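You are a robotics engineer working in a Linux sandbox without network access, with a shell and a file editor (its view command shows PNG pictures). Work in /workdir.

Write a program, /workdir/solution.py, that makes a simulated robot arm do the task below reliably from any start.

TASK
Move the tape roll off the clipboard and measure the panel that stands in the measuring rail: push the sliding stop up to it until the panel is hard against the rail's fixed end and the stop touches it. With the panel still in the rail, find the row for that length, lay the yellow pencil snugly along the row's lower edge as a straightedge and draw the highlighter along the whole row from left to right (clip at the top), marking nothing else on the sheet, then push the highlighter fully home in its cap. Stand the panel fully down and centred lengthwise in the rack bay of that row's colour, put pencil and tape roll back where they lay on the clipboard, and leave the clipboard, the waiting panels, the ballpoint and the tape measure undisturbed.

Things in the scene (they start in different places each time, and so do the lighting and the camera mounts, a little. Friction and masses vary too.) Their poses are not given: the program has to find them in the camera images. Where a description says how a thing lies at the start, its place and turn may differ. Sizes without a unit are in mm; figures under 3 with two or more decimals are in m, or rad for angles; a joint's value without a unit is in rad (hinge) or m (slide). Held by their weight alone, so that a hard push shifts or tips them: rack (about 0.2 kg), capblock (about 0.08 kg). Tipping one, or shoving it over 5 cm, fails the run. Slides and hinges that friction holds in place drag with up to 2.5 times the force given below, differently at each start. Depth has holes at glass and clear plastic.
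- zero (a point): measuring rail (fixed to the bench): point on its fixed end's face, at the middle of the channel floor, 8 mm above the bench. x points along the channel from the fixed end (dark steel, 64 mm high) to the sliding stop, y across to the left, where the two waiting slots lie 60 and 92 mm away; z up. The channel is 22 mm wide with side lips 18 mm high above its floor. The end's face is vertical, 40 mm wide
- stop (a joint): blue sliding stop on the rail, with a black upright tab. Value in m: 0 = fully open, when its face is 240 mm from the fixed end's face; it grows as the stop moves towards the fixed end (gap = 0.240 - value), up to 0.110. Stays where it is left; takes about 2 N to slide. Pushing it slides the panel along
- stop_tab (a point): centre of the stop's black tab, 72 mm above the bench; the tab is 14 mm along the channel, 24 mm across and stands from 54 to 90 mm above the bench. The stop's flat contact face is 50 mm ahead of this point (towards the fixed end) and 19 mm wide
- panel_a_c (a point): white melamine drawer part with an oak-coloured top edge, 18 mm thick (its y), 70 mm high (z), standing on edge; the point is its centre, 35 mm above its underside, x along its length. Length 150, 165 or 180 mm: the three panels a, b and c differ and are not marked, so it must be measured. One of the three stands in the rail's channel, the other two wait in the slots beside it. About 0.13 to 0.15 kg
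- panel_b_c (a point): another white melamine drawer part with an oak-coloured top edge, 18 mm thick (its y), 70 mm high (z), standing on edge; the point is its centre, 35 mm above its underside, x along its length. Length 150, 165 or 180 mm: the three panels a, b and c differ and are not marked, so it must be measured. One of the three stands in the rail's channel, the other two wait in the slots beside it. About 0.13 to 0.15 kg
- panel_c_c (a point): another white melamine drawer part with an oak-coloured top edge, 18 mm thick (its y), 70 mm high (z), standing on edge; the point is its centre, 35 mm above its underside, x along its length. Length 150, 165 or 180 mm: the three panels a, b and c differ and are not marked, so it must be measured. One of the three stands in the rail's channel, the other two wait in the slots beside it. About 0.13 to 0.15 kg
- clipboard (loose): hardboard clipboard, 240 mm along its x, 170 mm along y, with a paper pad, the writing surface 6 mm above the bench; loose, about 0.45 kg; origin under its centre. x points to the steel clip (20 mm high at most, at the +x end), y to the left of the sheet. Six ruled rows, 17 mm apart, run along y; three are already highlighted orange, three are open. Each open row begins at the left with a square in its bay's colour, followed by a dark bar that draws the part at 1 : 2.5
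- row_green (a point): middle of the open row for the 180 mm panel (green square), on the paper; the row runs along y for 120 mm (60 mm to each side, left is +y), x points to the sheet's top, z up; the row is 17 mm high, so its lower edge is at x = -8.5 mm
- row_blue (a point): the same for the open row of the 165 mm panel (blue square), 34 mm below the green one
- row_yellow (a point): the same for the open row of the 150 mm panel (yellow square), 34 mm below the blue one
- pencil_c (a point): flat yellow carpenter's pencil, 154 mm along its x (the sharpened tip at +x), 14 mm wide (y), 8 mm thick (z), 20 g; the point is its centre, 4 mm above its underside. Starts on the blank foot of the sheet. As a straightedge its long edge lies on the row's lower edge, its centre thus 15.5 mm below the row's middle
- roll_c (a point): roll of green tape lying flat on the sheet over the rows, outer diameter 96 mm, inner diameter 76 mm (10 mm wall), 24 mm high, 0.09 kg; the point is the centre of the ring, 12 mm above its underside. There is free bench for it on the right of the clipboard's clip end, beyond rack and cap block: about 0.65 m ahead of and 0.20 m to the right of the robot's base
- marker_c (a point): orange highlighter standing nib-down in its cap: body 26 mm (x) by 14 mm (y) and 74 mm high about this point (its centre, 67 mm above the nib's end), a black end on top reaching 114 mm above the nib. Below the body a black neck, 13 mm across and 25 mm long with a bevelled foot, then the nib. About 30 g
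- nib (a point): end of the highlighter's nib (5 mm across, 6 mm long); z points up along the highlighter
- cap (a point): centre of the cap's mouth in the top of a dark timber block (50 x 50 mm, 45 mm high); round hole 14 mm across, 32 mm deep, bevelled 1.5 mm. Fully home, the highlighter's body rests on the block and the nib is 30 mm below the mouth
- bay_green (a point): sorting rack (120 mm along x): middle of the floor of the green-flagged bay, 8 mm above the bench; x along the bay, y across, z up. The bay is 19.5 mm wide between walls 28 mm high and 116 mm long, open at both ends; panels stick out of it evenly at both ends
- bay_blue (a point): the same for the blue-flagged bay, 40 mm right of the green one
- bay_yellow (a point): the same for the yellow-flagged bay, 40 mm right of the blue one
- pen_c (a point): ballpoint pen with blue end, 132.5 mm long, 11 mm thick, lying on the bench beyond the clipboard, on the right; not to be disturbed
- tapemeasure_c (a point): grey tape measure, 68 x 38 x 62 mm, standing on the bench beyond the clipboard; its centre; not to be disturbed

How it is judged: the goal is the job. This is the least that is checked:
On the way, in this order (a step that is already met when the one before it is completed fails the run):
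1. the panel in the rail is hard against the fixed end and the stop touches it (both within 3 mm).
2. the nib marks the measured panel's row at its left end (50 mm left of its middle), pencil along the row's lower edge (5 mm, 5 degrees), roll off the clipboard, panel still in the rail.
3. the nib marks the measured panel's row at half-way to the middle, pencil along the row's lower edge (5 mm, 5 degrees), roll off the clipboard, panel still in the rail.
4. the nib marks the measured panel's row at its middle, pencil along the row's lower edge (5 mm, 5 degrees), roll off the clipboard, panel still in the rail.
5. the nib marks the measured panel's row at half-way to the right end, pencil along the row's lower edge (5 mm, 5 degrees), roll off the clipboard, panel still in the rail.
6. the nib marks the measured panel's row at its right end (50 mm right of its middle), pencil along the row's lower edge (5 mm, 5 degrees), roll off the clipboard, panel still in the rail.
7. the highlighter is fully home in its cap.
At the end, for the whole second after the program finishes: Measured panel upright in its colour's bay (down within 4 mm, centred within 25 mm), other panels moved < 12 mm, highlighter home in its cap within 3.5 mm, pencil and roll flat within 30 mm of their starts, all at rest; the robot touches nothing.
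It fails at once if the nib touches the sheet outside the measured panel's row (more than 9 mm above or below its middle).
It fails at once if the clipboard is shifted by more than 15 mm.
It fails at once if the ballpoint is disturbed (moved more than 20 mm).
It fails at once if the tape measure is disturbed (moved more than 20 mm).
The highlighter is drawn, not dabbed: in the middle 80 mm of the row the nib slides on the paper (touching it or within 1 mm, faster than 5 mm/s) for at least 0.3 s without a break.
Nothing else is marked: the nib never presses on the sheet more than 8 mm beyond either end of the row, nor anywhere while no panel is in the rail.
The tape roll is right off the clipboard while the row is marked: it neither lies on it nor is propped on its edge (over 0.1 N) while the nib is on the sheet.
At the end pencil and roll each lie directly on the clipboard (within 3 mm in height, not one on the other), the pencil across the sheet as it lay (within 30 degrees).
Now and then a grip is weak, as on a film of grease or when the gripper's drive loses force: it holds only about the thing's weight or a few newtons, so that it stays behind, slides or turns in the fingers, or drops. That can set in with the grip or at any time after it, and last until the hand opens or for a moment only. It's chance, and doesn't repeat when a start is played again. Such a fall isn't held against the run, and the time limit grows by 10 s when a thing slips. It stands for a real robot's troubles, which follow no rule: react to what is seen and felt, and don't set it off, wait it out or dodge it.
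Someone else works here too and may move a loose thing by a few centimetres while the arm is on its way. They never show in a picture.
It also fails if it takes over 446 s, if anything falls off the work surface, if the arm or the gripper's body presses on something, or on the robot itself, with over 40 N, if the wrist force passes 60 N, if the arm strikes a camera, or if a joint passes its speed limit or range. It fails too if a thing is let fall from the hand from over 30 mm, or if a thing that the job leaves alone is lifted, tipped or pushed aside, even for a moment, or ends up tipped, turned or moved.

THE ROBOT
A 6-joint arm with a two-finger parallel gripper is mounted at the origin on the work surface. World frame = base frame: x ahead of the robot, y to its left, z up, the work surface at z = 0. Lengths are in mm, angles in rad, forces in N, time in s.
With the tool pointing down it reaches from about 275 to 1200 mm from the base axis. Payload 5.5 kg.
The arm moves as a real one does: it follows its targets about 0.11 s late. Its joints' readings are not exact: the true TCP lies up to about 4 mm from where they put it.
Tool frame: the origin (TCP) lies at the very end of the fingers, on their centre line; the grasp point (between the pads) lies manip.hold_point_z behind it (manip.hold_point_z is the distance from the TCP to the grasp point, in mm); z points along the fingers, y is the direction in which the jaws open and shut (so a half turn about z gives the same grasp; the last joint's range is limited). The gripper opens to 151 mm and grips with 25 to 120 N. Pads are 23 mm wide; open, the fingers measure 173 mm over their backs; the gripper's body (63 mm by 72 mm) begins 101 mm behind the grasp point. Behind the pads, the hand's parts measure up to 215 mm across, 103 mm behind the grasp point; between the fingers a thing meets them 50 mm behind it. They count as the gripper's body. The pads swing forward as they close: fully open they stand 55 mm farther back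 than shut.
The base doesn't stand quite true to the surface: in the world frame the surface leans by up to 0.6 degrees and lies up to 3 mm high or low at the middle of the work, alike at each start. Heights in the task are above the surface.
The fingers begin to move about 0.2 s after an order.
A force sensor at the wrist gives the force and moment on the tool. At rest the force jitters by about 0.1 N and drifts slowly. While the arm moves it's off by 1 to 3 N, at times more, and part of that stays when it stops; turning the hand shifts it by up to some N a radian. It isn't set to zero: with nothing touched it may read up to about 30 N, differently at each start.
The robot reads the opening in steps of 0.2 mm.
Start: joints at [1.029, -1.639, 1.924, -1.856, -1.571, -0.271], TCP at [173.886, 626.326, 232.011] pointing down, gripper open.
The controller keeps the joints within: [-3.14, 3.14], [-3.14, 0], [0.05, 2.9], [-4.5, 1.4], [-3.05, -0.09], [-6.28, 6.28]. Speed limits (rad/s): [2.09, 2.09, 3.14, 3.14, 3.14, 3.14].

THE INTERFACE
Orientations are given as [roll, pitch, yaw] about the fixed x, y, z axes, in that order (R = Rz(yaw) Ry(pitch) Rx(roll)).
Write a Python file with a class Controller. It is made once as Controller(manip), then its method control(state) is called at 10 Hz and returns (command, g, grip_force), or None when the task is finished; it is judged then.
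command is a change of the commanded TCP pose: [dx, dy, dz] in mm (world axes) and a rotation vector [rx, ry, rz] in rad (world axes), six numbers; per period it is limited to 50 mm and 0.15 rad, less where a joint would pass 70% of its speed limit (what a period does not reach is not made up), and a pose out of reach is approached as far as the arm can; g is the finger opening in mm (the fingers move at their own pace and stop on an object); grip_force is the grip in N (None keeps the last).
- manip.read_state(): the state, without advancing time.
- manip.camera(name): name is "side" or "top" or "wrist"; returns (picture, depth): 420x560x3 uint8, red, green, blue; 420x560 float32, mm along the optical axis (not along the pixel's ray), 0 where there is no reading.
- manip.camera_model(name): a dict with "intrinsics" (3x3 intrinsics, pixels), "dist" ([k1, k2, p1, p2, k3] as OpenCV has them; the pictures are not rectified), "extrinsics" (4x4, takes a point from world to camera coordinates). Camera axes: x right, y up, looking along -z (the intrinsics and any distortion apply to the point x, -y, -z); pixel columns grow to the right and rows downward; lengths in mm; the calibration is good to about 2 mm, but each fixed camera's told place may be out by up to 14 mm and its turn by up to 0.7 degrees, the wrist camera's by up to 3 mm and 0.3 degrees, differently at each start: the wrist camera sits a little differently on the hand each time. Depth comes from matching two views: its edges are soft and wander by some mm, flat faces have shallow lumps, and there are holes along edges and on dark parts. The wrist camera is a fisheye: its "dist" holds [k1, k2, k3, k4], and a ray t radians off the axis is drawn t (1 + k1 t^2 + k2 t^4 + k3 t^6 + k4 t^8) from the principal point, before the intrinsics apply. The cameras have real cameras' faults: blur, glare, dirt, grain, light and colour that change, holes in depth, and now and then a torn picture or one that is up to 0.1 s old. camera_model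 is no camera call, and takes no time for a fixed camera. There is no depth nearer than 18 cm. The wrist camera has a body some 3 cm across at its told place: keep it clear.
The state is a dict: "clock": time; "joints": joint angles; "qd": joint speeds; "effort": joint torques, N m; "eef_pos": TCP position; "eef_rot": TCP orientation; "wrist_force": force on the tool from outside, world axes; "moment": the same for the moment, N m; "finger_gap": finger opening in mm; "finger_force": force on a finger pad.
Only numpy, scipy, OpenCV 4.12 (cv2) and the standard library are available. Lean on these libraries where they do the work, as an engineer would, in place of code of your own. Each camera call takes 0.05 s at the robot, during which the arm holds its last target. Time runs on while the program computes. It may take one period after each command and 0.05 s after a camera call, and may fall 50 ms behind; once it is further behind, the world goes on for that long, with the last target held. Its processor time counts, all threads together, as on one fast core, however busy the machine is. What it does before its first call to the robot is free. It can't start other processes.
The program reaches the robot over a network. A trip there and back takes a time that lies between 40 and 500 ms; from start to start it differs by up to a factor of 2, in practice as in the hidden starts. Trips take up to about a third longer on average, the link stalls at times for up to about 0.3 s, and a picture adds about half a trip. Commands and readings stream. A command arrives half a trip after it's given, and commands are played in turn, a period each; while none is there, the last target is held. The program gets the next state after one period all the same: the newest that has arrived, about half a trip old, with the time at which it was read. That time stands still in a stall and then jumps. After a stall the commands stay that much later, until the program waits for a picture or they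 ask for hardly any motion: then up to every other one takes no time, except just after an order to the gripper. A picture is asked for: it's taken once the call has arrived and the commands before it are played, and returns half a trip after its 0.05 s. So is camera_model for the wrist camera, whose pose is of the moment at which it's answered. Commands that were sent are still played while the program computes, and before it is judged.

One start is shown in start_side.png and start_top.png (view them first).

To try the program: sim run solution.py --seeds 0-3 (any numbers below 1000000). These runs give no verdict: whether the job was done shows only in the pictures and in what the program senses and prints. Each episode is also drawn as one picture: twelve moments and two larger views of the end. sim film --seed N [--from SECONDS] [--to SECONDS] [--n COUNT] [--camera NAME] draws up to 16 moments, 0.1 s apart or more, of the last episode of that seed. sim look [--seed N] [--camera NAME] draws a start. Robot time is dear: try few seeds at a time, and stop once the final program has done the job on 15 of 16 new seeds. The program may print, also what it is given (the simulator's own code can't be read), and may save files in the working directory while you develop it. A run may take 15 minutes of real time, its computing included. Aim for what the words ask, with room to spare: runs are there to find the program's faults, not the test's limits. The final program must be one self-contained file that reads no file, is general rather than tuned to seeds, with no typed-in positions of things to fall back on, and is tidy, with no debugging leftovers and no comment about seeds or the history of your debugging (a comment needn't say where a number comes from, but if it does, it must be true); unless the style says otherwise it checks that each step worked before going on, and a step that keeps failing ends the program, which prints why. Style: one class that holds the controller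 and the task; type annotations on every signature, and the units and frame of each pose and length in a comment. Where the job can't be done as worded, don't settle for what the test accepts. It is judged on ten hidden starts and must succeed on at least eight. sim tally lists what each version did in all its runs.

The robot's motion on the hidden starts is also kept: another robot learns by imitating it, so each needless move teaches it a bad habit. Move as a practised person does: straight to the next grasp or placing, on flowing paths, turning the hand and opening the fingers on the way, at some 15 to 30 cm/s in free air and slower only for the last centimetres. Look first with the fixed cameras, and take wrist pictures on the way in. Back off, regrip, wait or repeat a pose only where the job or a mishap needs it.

View /workdir/start_side.png

View /workdir/start_top.png

```bash
cd /workdir; ls -la; sim --help; sim run --help; sim look --help; sim film --help; nproc; python3 -c "import sys,numpy,scipy,cv2;print(sys.version,numpy.__version__,scipy.__version__,cv2.__version__)"; pip list 2>/dev/null
```

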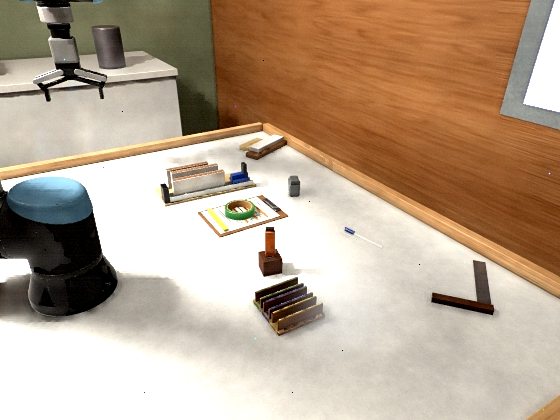

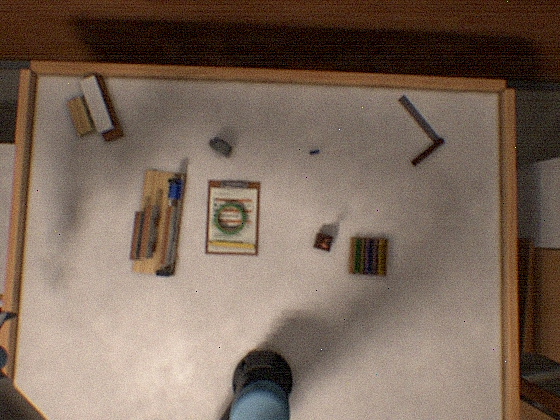

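```text
total 824
drwxr-xr-x  3 agent agent   4096 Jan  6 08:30 .
drwxr-xr-x 23 root  root    4096 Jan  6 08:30 ..
drwxr-xr-x  2 agent agent   4096 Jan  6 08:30 pics
-rw-r--r--  1 agent agent 318584 Jan  1  1970 start_side.png
-rw-r--r--  1 agent agent 508120 Jan  1  1970 start_top.png
usage: sim [-h] {run,look,film,tally} ...

positional arguments:
  {run,look,film,tally}

options:
  -h, --help            show this help message and exit
usage: sim run [-h] [--seeds SEEDS] [--film] program

positional arguments:
  program

options:
  -h, --help     show this help message and exit
  --seeds SEEDS
  --film
usage: sim look [-h] [--seed SEED] [--camera CAMERA]

options:
  -h, --help       show this help message and exit
  --seed SEED
  --camera CAMERA
usage: sim film [-h] [--seed SEED] [--from START] [--to STOP] [--n N]
                [--camera CAMERA]

options:
  -h, --help       show this help message and exit
  --seed SEED
  --from START
  --to STOP
  --n N
  --camera CAMERA
4
3.13.15 (main, Aug  5 2026, 12:25:43) [GCC 15.3.0] 2.3.5 1.16.1 4.12.0
```

```bash
cd /workdir; ls -la pics; for s in 1 2; do sim look --seed $s; done; sim look --seed 1 --camera wrist; ls -la pics; which sim; file $(which sim); sim tally
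```

```text
total 8
drwxr-xr-x 2 agent agent 4096 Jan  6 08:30 .
drwxr-xr-x 3 agent agent 4096 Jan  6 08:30 ..
picture: /workdir/pics/look_1.png
picture: /workdir/pics/look_2.png
picture: /workdir/pics/look_3.png
total 764
drwxr-xr-x 2 agent agent   4096 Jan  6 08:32 .
drwxr-xr-x 3 agent agent   4096 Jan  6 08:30 ..
-rw-r--r-- 1 agent agent 259203 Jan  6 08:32 look_1.png
-rw-r--r-- 1 agent agent 244994 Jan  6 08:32 look_2.png
-rw-r--r-- 1 agent agent 264921 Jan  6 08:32 look_3.png
/bin/sim
no runs yet
bash: file: command not found
```

View /workdir/pics/look_1.png

View /workdir/pics/look_2.png

View /workdir/pics/look_3.png

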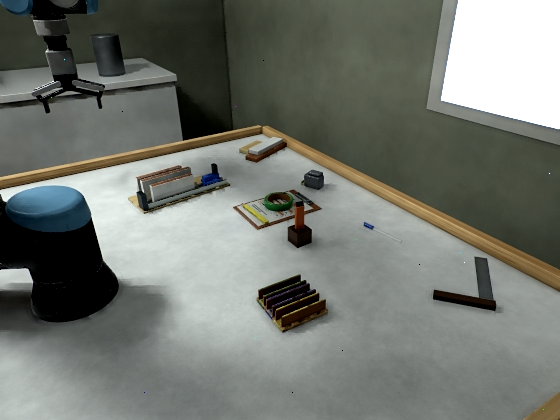

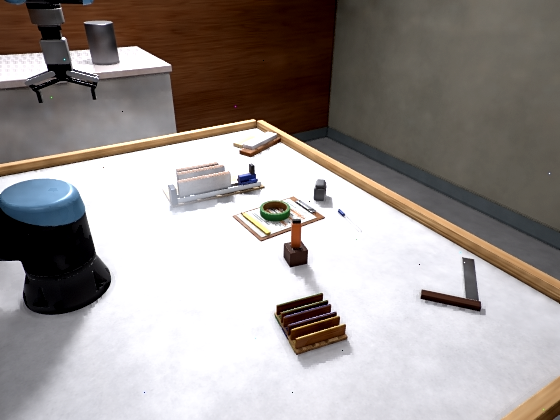

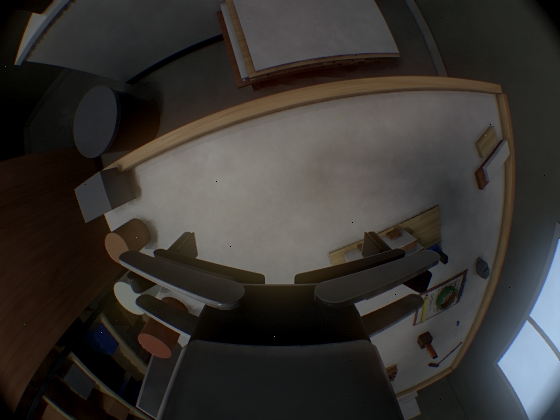

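```bash
cd /workdir; mkdir -p d; cat > probe0.py <<'E'
import numpy as np, pickle, time, os
class Controller:
    def __init__(s, manip):
        s.m=manip
        print([a for a in dir(manip) if not a.startswith('_')], manip.hold_point_z)
    def control(s, st):
        out={'st':st}
        for n in ('top','side','wrist'):
            out[n]=[s.m.camera(n) for _ in range(3 if n=='top' else 1)]
            out[n+'_m']=s.m.camera_model(n)
            print(n,s.m.read_state()['clock'])
        k=len([f for f in os.listdir('/workdir/d') if f.startswith('p0_')])
        pickle.dump(out,open(f'/workdir/d/p0_{time.time_ns()}.pk','wb'))
        np.set_printoptions(precision=4,suppress=True)
        print(st)
        for n in ('top','side','wrist'): print(out[n+'_m'])
        return None
E
sim run probe0.py --seeds 0-1; ls d pics
```

```text
seed 0: ran (3.83 s)
  peaks (forces smoothed over 0.04 s; joint_speed as a share of its limit): {'wrist_N': 0.04, 'joint_speed': 0.0}
  printed:
    ['Unreachable', 'camera', 'camera_model', 'hold_point_z', 'read_state'] 18.0
    top 1.2167
    side 1.6667
    wrist 2.3917
    {'clock': 0.0, 'joints': array([ 1.029 , -1.6387,  1.9242, -1.8563, -1.5708, -0.2711]), 'qd': array([ 0.001 , -0.0005, -0.0021, -0.0009, -0.0016, -0.0001]), 'effort': array([ -0.3684, -40.3991, -47.187 ,  -4.5629,  -0.03  ,   0.0126]), 'eef_pos': array([173.8853, 626.2972, 231.9879]), 'eef_rot': array([-3.1416,  0.    ,  1.3   ]), 'wrist_force': array([ 2.3217,  4.3268, -7.2387]), 'moment': array([ 0.1103, -0.1397, -0.0475]), 'finger_force': 0.0, 'finger_gap': 150.809}
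    {'intrinsics': array([[378.0992,   0.    , 283.5717],
           [  0.    , 377.6208, 209.7508],
           [  0.    ,   0.    ,   1.    ]]), 'dist': array([-0.0562,  0.0644,  0.0006,  0.0008, -0.0208]), 'extrinsics': array([[   -0.013 ,    -0.9999,    -0.0043,   -34.7198],
           [    0.9956,    -0.0134,     0.0924,  -570.0302],
           [   -0.0925,    -0.0031,     0.9957, -1169.1531],
           [    0.    ,     0.    ,     0.    ,     1.    ]])}
    {'intrinsics': array([[437.675 ,   0.    , 276.9625],
           [  0.    , 437.675 , 208.625 ],
           [  0.    ,   0.    ,   1.    ]]), 'dist': array([0.069, 0.   , 0.   , 0.   , 0.   ]), 'extrinsics': array([[    0.8594,    -0.5113,    -0.0086,  -501.304 ],
           [    0.2466,     0.3997,     0.8829,  -184.7538],
           [   -0.448 ,    -0.7608,     0.4695, -1083.9234],
           [    0.    ,     0.    ,     0.    ,     1.    ]])}
    {'intrinsics': array([[216.566 ,   0.    , 279.0905],
           [  0.    , 216.6535, 212.503 ],
           [  0.    ,   0.    ,   1.    ]]), 'dist': array([-0.0203, -0.0004, -0.0003, -0.0003]), 'extrinsics': array([[   0.9631,   -0.269 ,    0.0009,    2.7955],
           [   0.2565,    0.9176,   -0.3036, -559.275 ],
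           [   0.0808,    0.2927,    0.9528, -655.4901],
           [   0.    ,    0.    ,    0.    ,    1.    ]])}
seed 1: ran (5.1 s)
  peaks (forces smoothed over 0.04 s; joint_speed as a share of its limit): {'wrist_N': 0.05, 'joint_speed': 0.0}
  printed:
    ['Unreachable', 'camera', 'camera_model', 'hold_point_z', 'read_state'] 18.0
    top 1.8167
    side 2.5
    wrist 3.5917
    {'clock': 0.0, 'joints': array([ 1.029 , -1.6387,  1.9242, -1.8563, -1.5708, -0.271 ]), 'qd': array([-0.0004,  0.0004, -0.0018, -0.0002,  0.0022,  0.0016]), 'effort': array([ -0.3616, -40.4406, -47.1714,  -4.5582,   0.0049,   0.0294]), 'eef_pos': array([173.8827, 626.3335, 232.0014]), 'eef_rot': array([-3.1416, -0.    ,  1.3   ]), 'wrist_force': array([ 0.6069, -4.2214, -1.8692]), 'moment': array([-0.0418,  0.0175, -0.0437]), 'finger_force': 0.0, 'finger_gap': 150.809}
    {'intrinsics': array([[378.0992,   0.    , 283.5717],
           [  0.    , 377.6208, 209.7508],
           [  0.    ,   0.    ,   1.    ]]), 'dist': array([-0.0562,  0.0644,  0.0006,  0.0008, -0.0208]), 'extrinsics': array([[   -0.0199,    -0.9997,    -0.0139,    -6.7593],
           [    0.9945,    -0.0212,     0.1024,  -556.0796],
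           [   -0.1026,    -0.0118,     0.9947, -1181.1905],
           [    0.    ,     0.    ,     0.    ,     1.    ]])}
    {'intrinsics': array([[437.675 ,   0.    , 276.9625],
           [  0.    , 437.675 , 208.625 ],
           [  0.    ,   0.    ,   1.    ]]), 'dist': array([0.069, 0.   , 0.   , 0.   , 0.   ]), 'extrinsics': array([[    0.8484,    -0.5281,    -0.0359,  -492.3861],
           [    0.2818,     0.3932,     0.8752,  -204.607 ],
           [   -0.4481,    -0.7526,     0.4824, -1081.7034],
           [    0.    ,     0.    ,     0.    ,     1.    ]])}
    {'intrinsics': array([[216.566 ,   0.    , 279.0905],
           [  0.    , 216.6535, 212.503 ],
           [  0.    ,   0.    ,   1.    ]]), 'dist': array([-0.0203, -0.0004, -0.0003, -0.0003]), 'extrinsics': array([[   0.9631,   -0.269 ,    0.0009,    2.7969],
           [   0.2565,    0.9176,   -0.3036, -559.2749],
           [   0.0808,    0.2927,    0.9528, -655.4909],
           [   0.    ,    0.    ,    0.    ,    1.    ]])}
2 run
d:
p0_1799224364936996747.pk
p0_1799224365779269893.pk

pics:
look_1.png
look_2.png
look_3.png
```

```bash
cd /workdir; cat > lib.py <<'E'
import numpy as np, cv2, pickle, glob
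from scipy.spatial.transform import Rotation as Rot
np.set_printoptions(precision=3,suppress=True,linewidth=160)
def rays(m,uv):
    K=m['intrinsics'];d=np.asarray(m['dist'],float);uv=np.asarray(uv,float).reshape(-1,1,2)
    if len(d)==4: p=cv2.fisheye.undistortPoints(uv,K,d)
    else: p=cv2.undistortPoints(uv,K,d)
    p=p.reshape(-1,2)
    return np.c_[p[:,0],-p[:,1],-np.ones(len(p))]
def cloud(m,dep):
    v,u=np.mgrid[:420,:560]
    r=rays(m,np.c_[u.ravel(),v.ravel()])*dep.reshape(-1,1)
    T=np.linalg.inv(m['extrinsics'])
    P=(r@T[:3,:3].T+T[:3,3]).reshape(420,560,3); P[dep<=0]=np.nan
    return P
def proj(m,P):
    P=np.asarray(P,float).reshape(-1,3);E=m['extrinsics'];c=(P@E[:3,:3].T+E[:3,3])*[1,-1,-1]
    K=m['intrinsics'];d=np.asarray(m['dist'],float)
    if len(d)==4:
        r=np.hypot(c[:,0],c[:,1])+1e-9;t=np.arctan2(r,c[:,2]);t2=t*t
        s=t*(1+t2*(d[0]+t2*(d[1]+t2*(d[2]+t2*d[3]))))/r
        return np.c_[K[0,0]*c[:,0]*s+K[0,2],K[1,1]*c[:,1]*s+K[1,2]]
    return cv2.projectPoints(c,np.zeros(3),np.zeros(3),K,d)[0].reshape(-1,2)
def ortho(m,img,x0,x1,y0,y1,z,res):
    xs=np.arange(x1,x0,-res);ys=np.arange(y1,y0,-res)
    X,Y=np.meshgrid(xs,ys,indexing='ij')
    uv=proj(m,np.c_[X.ravel(),Y.ravel(),np.full(X.size,z)]).reshape(*X.shape,2).astype(np.float32)
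    return cv2.remap(img,uv[...,0],uv[...,1],cv2.INTER_CUBIC)
def save(n,img): cv2.imwrite(n,img[...,::-1] if img.ndim==3 else img)
def hcol(z,lo=-10,hi=100):
    a=cv2.applyColorMap(np.clip(np.nan_to_num((z-lo)/(hi-lo)*255),0,255).astype(np.uint8),cv2.COLORMAP_TURBO)[...,::-1].copy();a[np.isnan(z)]=0;return a
E
cat > a0.py <<'E'
from lib import *
rows=[]
for f in sorted(glob.glob('d/p0_*')):
    o=pickle.load(open(f,'rb'));st=o['st']
    T=np.eye(4);T[:3,:3]=Rot.from_euler('xyz',st['eef_rot']).as_matrix();T[:3,3]=st['eef_pos']
    print(np.linalg.inv(T)@np.linalg.inv(o['wrist_m']['extrinsics']))
    print(np.linalg.inv(o['top_m']['extrinsics'])[:3,3],np.linalg.inv(o['side_m']['extrinsics'])[:3,3])
    im,d=o['top'][0];P=cloud(o['top_m'],d)
    c=np.s_[120:300,110:410]
    rows.append(np.hstack([cv2.resize(x[c],None,fx=3,fy=3,interpolation=cv2.INTER_CUBIC) for x in (im,hcol(P[...,2]))]))
    im,d=o['side'][0];P=cloud(o['side_m'],d)
    c=np.s_[150:340,100:400]
    rows.append(np.hstack([cv2.resize(x[c],None,fx=3,fy=3,interpolation=cv2.INTER_CUBIC) for x in (im,hcol(P[...,2]))]))
save('v.png',np.vstack(rows[:2]));save('v2.png',np.vstack(rows[2:]))
E
python3 a0.py
```

View /workdir/v.png

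View /workdir/v2.png

```text
[[  -0.002    0.953    0.304   81.91 ]
 [   1.       0.002   -0.      -2.118]
 [  -0.001    0.304   -0.953 -222.738]
 [   0.       0.       0.       1.   ]]
[ 458.959  -45.998 1216.676] [   -9.219 -1007.14    667.768]
[[  -0.002    0.953    0.304   81.885]
 [   1.       0.002   -0.      -2.11 ]
 [  -0.001    0.304   -0.953 -222.722]
 [   0.       0.       0.       1.   ]]
[ 431.686  -32.492 1231.695] [  -9.298 -993.733  683.227]
```

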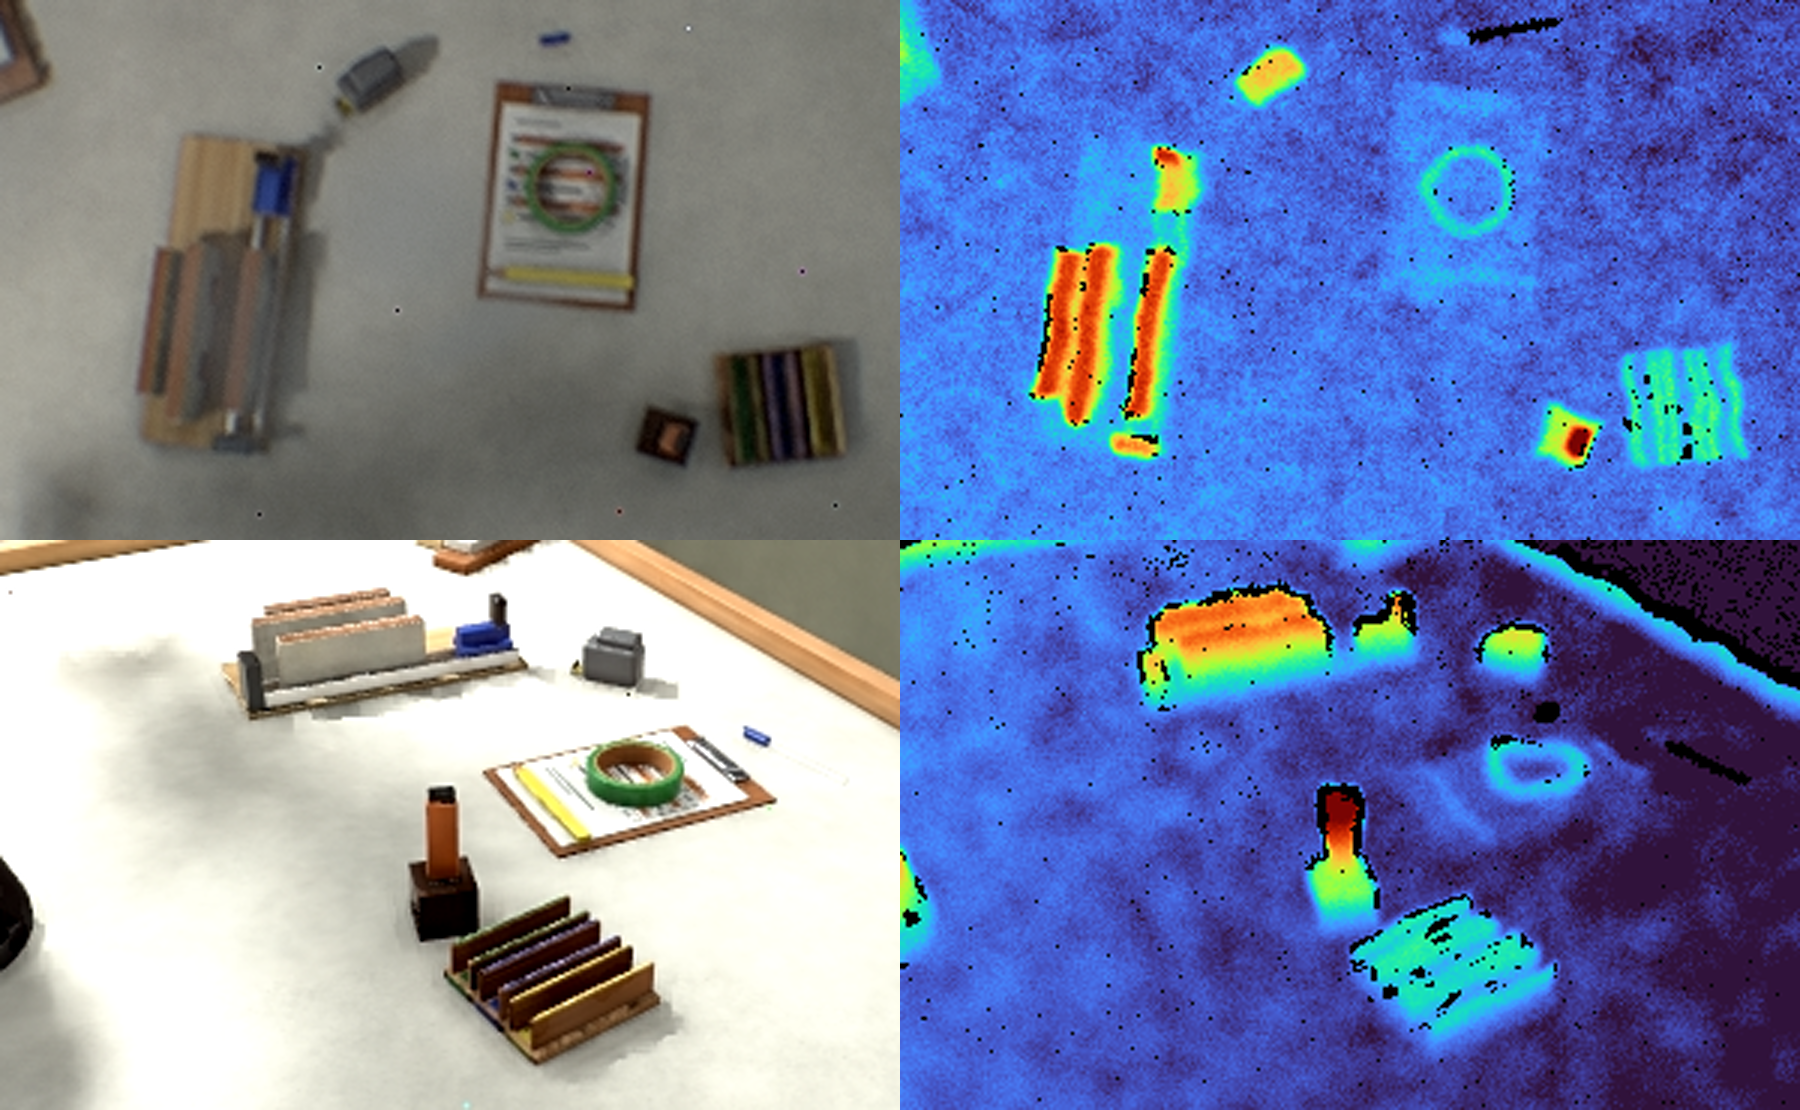

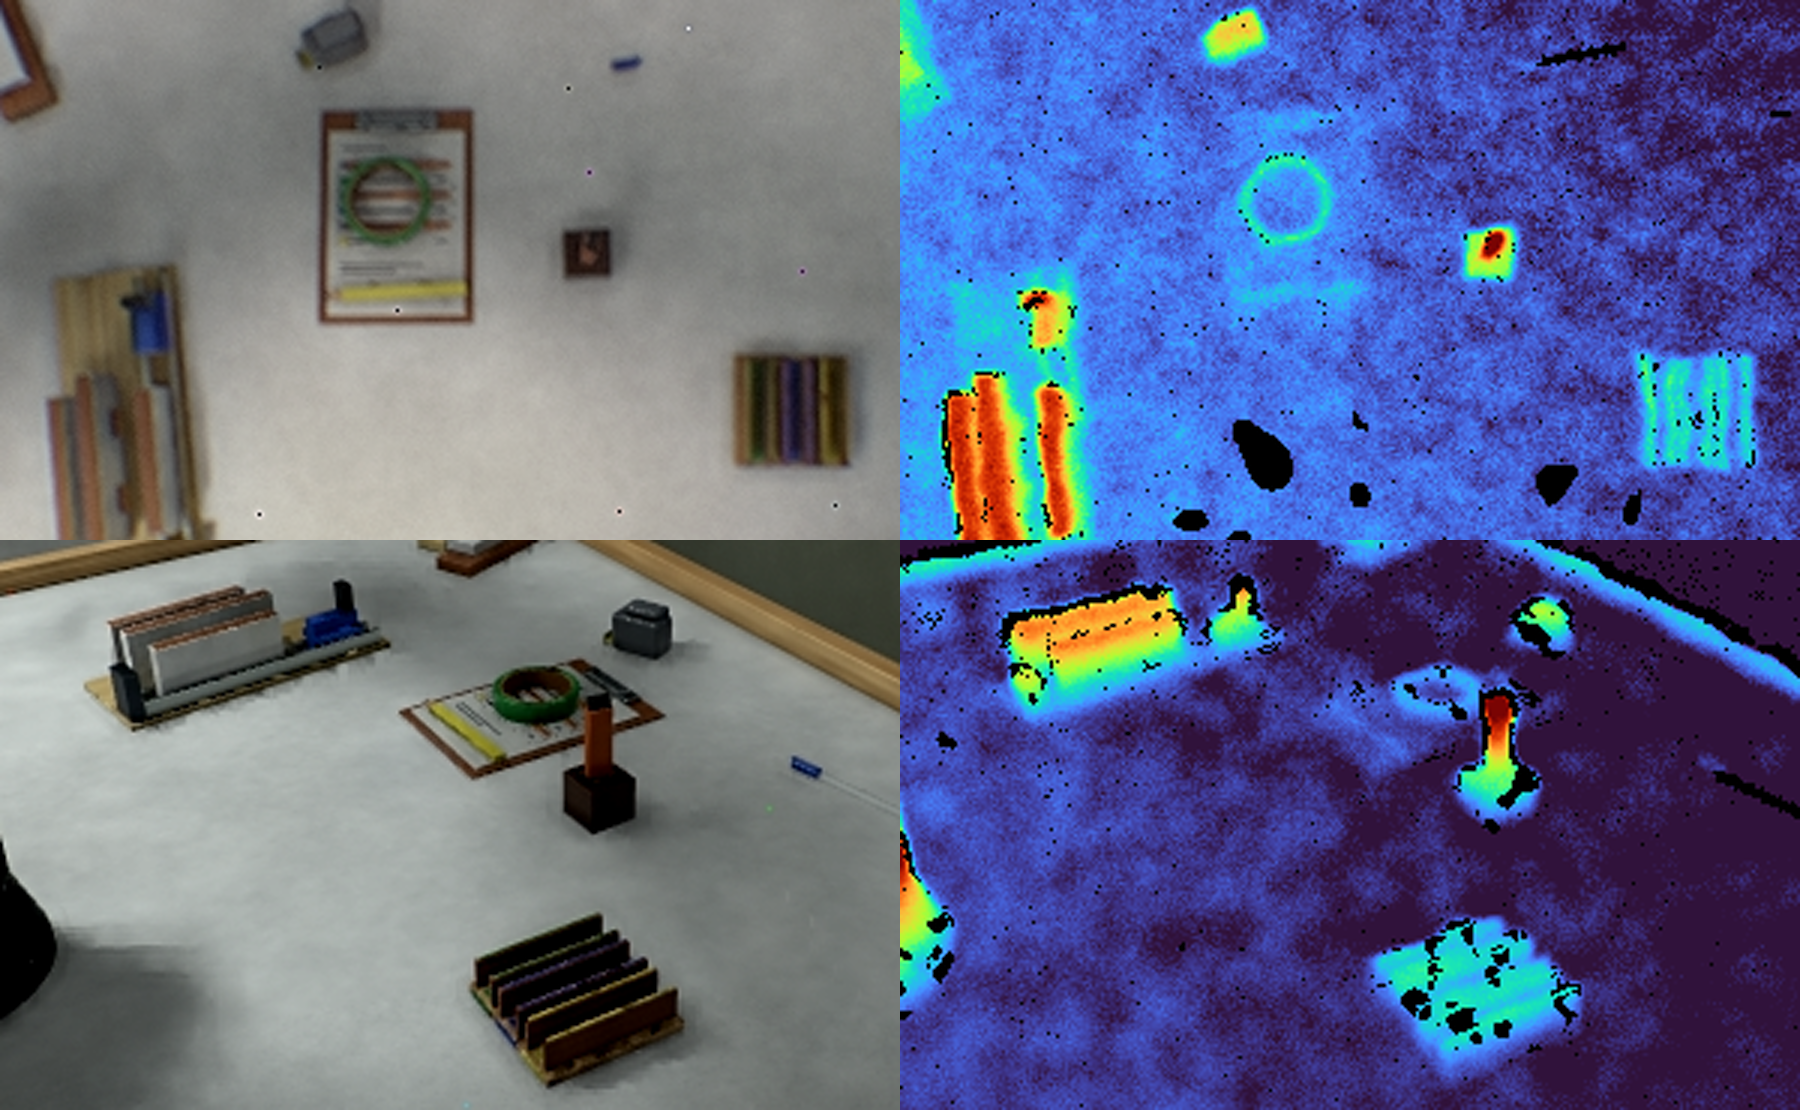

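```bash
cd /workdir; cat > probe0.py <<'E'
import numpy as np, pickle, time, os
class Controller:
    def __init__(s, manip):
        s.m=manip
    def control(s, st):
        out={'st':st}
        for n in ('top','wrist'):
            out[n]=[s.m.camera(n)]
            out[n+'_m']=s.m.camera_model(n)
        f=f'/workdir/d/p0_{time.time_ns()}.pk';print(f)
        pickle.dump(out,open(f,'wb'))
        return None
E
sim run probe0.py --seeds 2-15 | grep -E "seed|p0_" | paste - - | tee p0.txt
cat > a1.py <<'E'
from lib import *
import re,os
for l in open('p0.txt'):
    m=re.match(r'seed (\d+).*(/workdir\S+)',l)
    if m and os.path.exists(m[2]): os.rename(m[2],f'd/s_{int(m[1]):02d}.pk')
for i,f in enumerate(sorted(glob.glob('d/p0_*'))): os.rename(f,f'd/s_{i:02d}.pk')
t=[];w=[]
for f in sorted(glob.glob('d/s_*')):
    o=pickle.load(open(f,'rb'))
    t.append(ortho(o['top_m'],o['top'][0][0],200,950,-600,600,0,2.5))
    w.append(o['wrist'][0][0][180:340,100:460])
save('v.png',np.vstack([np.hstack(t[i:i+4]) for i in range(0,16,4)]))
save('v2.png',np.vstack([np.hstack(w[i:i+4]) for i in range(0,16,4)]))
E
python3 a1.py
```

View /workdir/v.png

View /workdir/v2.png

```text
seed 2: ran (3.14 s)	    /workdir/d/p0_1799224446789453039.pk
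seed 3: ran (3.35 s)	    /workdir/d/p0_1799224448002820980.pk
seed 4: ran (2.48 s)	    /workdir/d/p0_1799224447240414927.pk
seed 5: ran (2.52 s)	    /workdir/d/p0_1799224447304355536.pk
seed 6: ran (2.73 s)	    /workdir/d/p0_1799224451943724515.pk
seed 7: ran (3.04 s)	    /workdir/d/p0_1799224452504081562.pk
seed 8: ran (3.02 s)	    /workdir/d/p0_1799224452485212931.pk
seed 9: ran (2.92 s)	    /workdir/d/p0_1799224453384670424.pk
seed 10: ran (3.04 s)	    /workdir/d/p0_1799224457451944621.pk
seed 11: ran (3.17 s)	    /workdir/d/p0_1799224457689200890.pk
seed 12: ran (3.09 s)	    /workdir/d/p0_1799224457629699972.pk
seed 13: ran (2.42 s)	    /workdir/d/p0_1799224458404432978.pk
seed 14: ran (2.73 s)	    /workdir/d/p0_1799224462051940067.pk
seed 15: ran (2.44 s)	    /workdir/d/p0_1799224462143228141.pk
```

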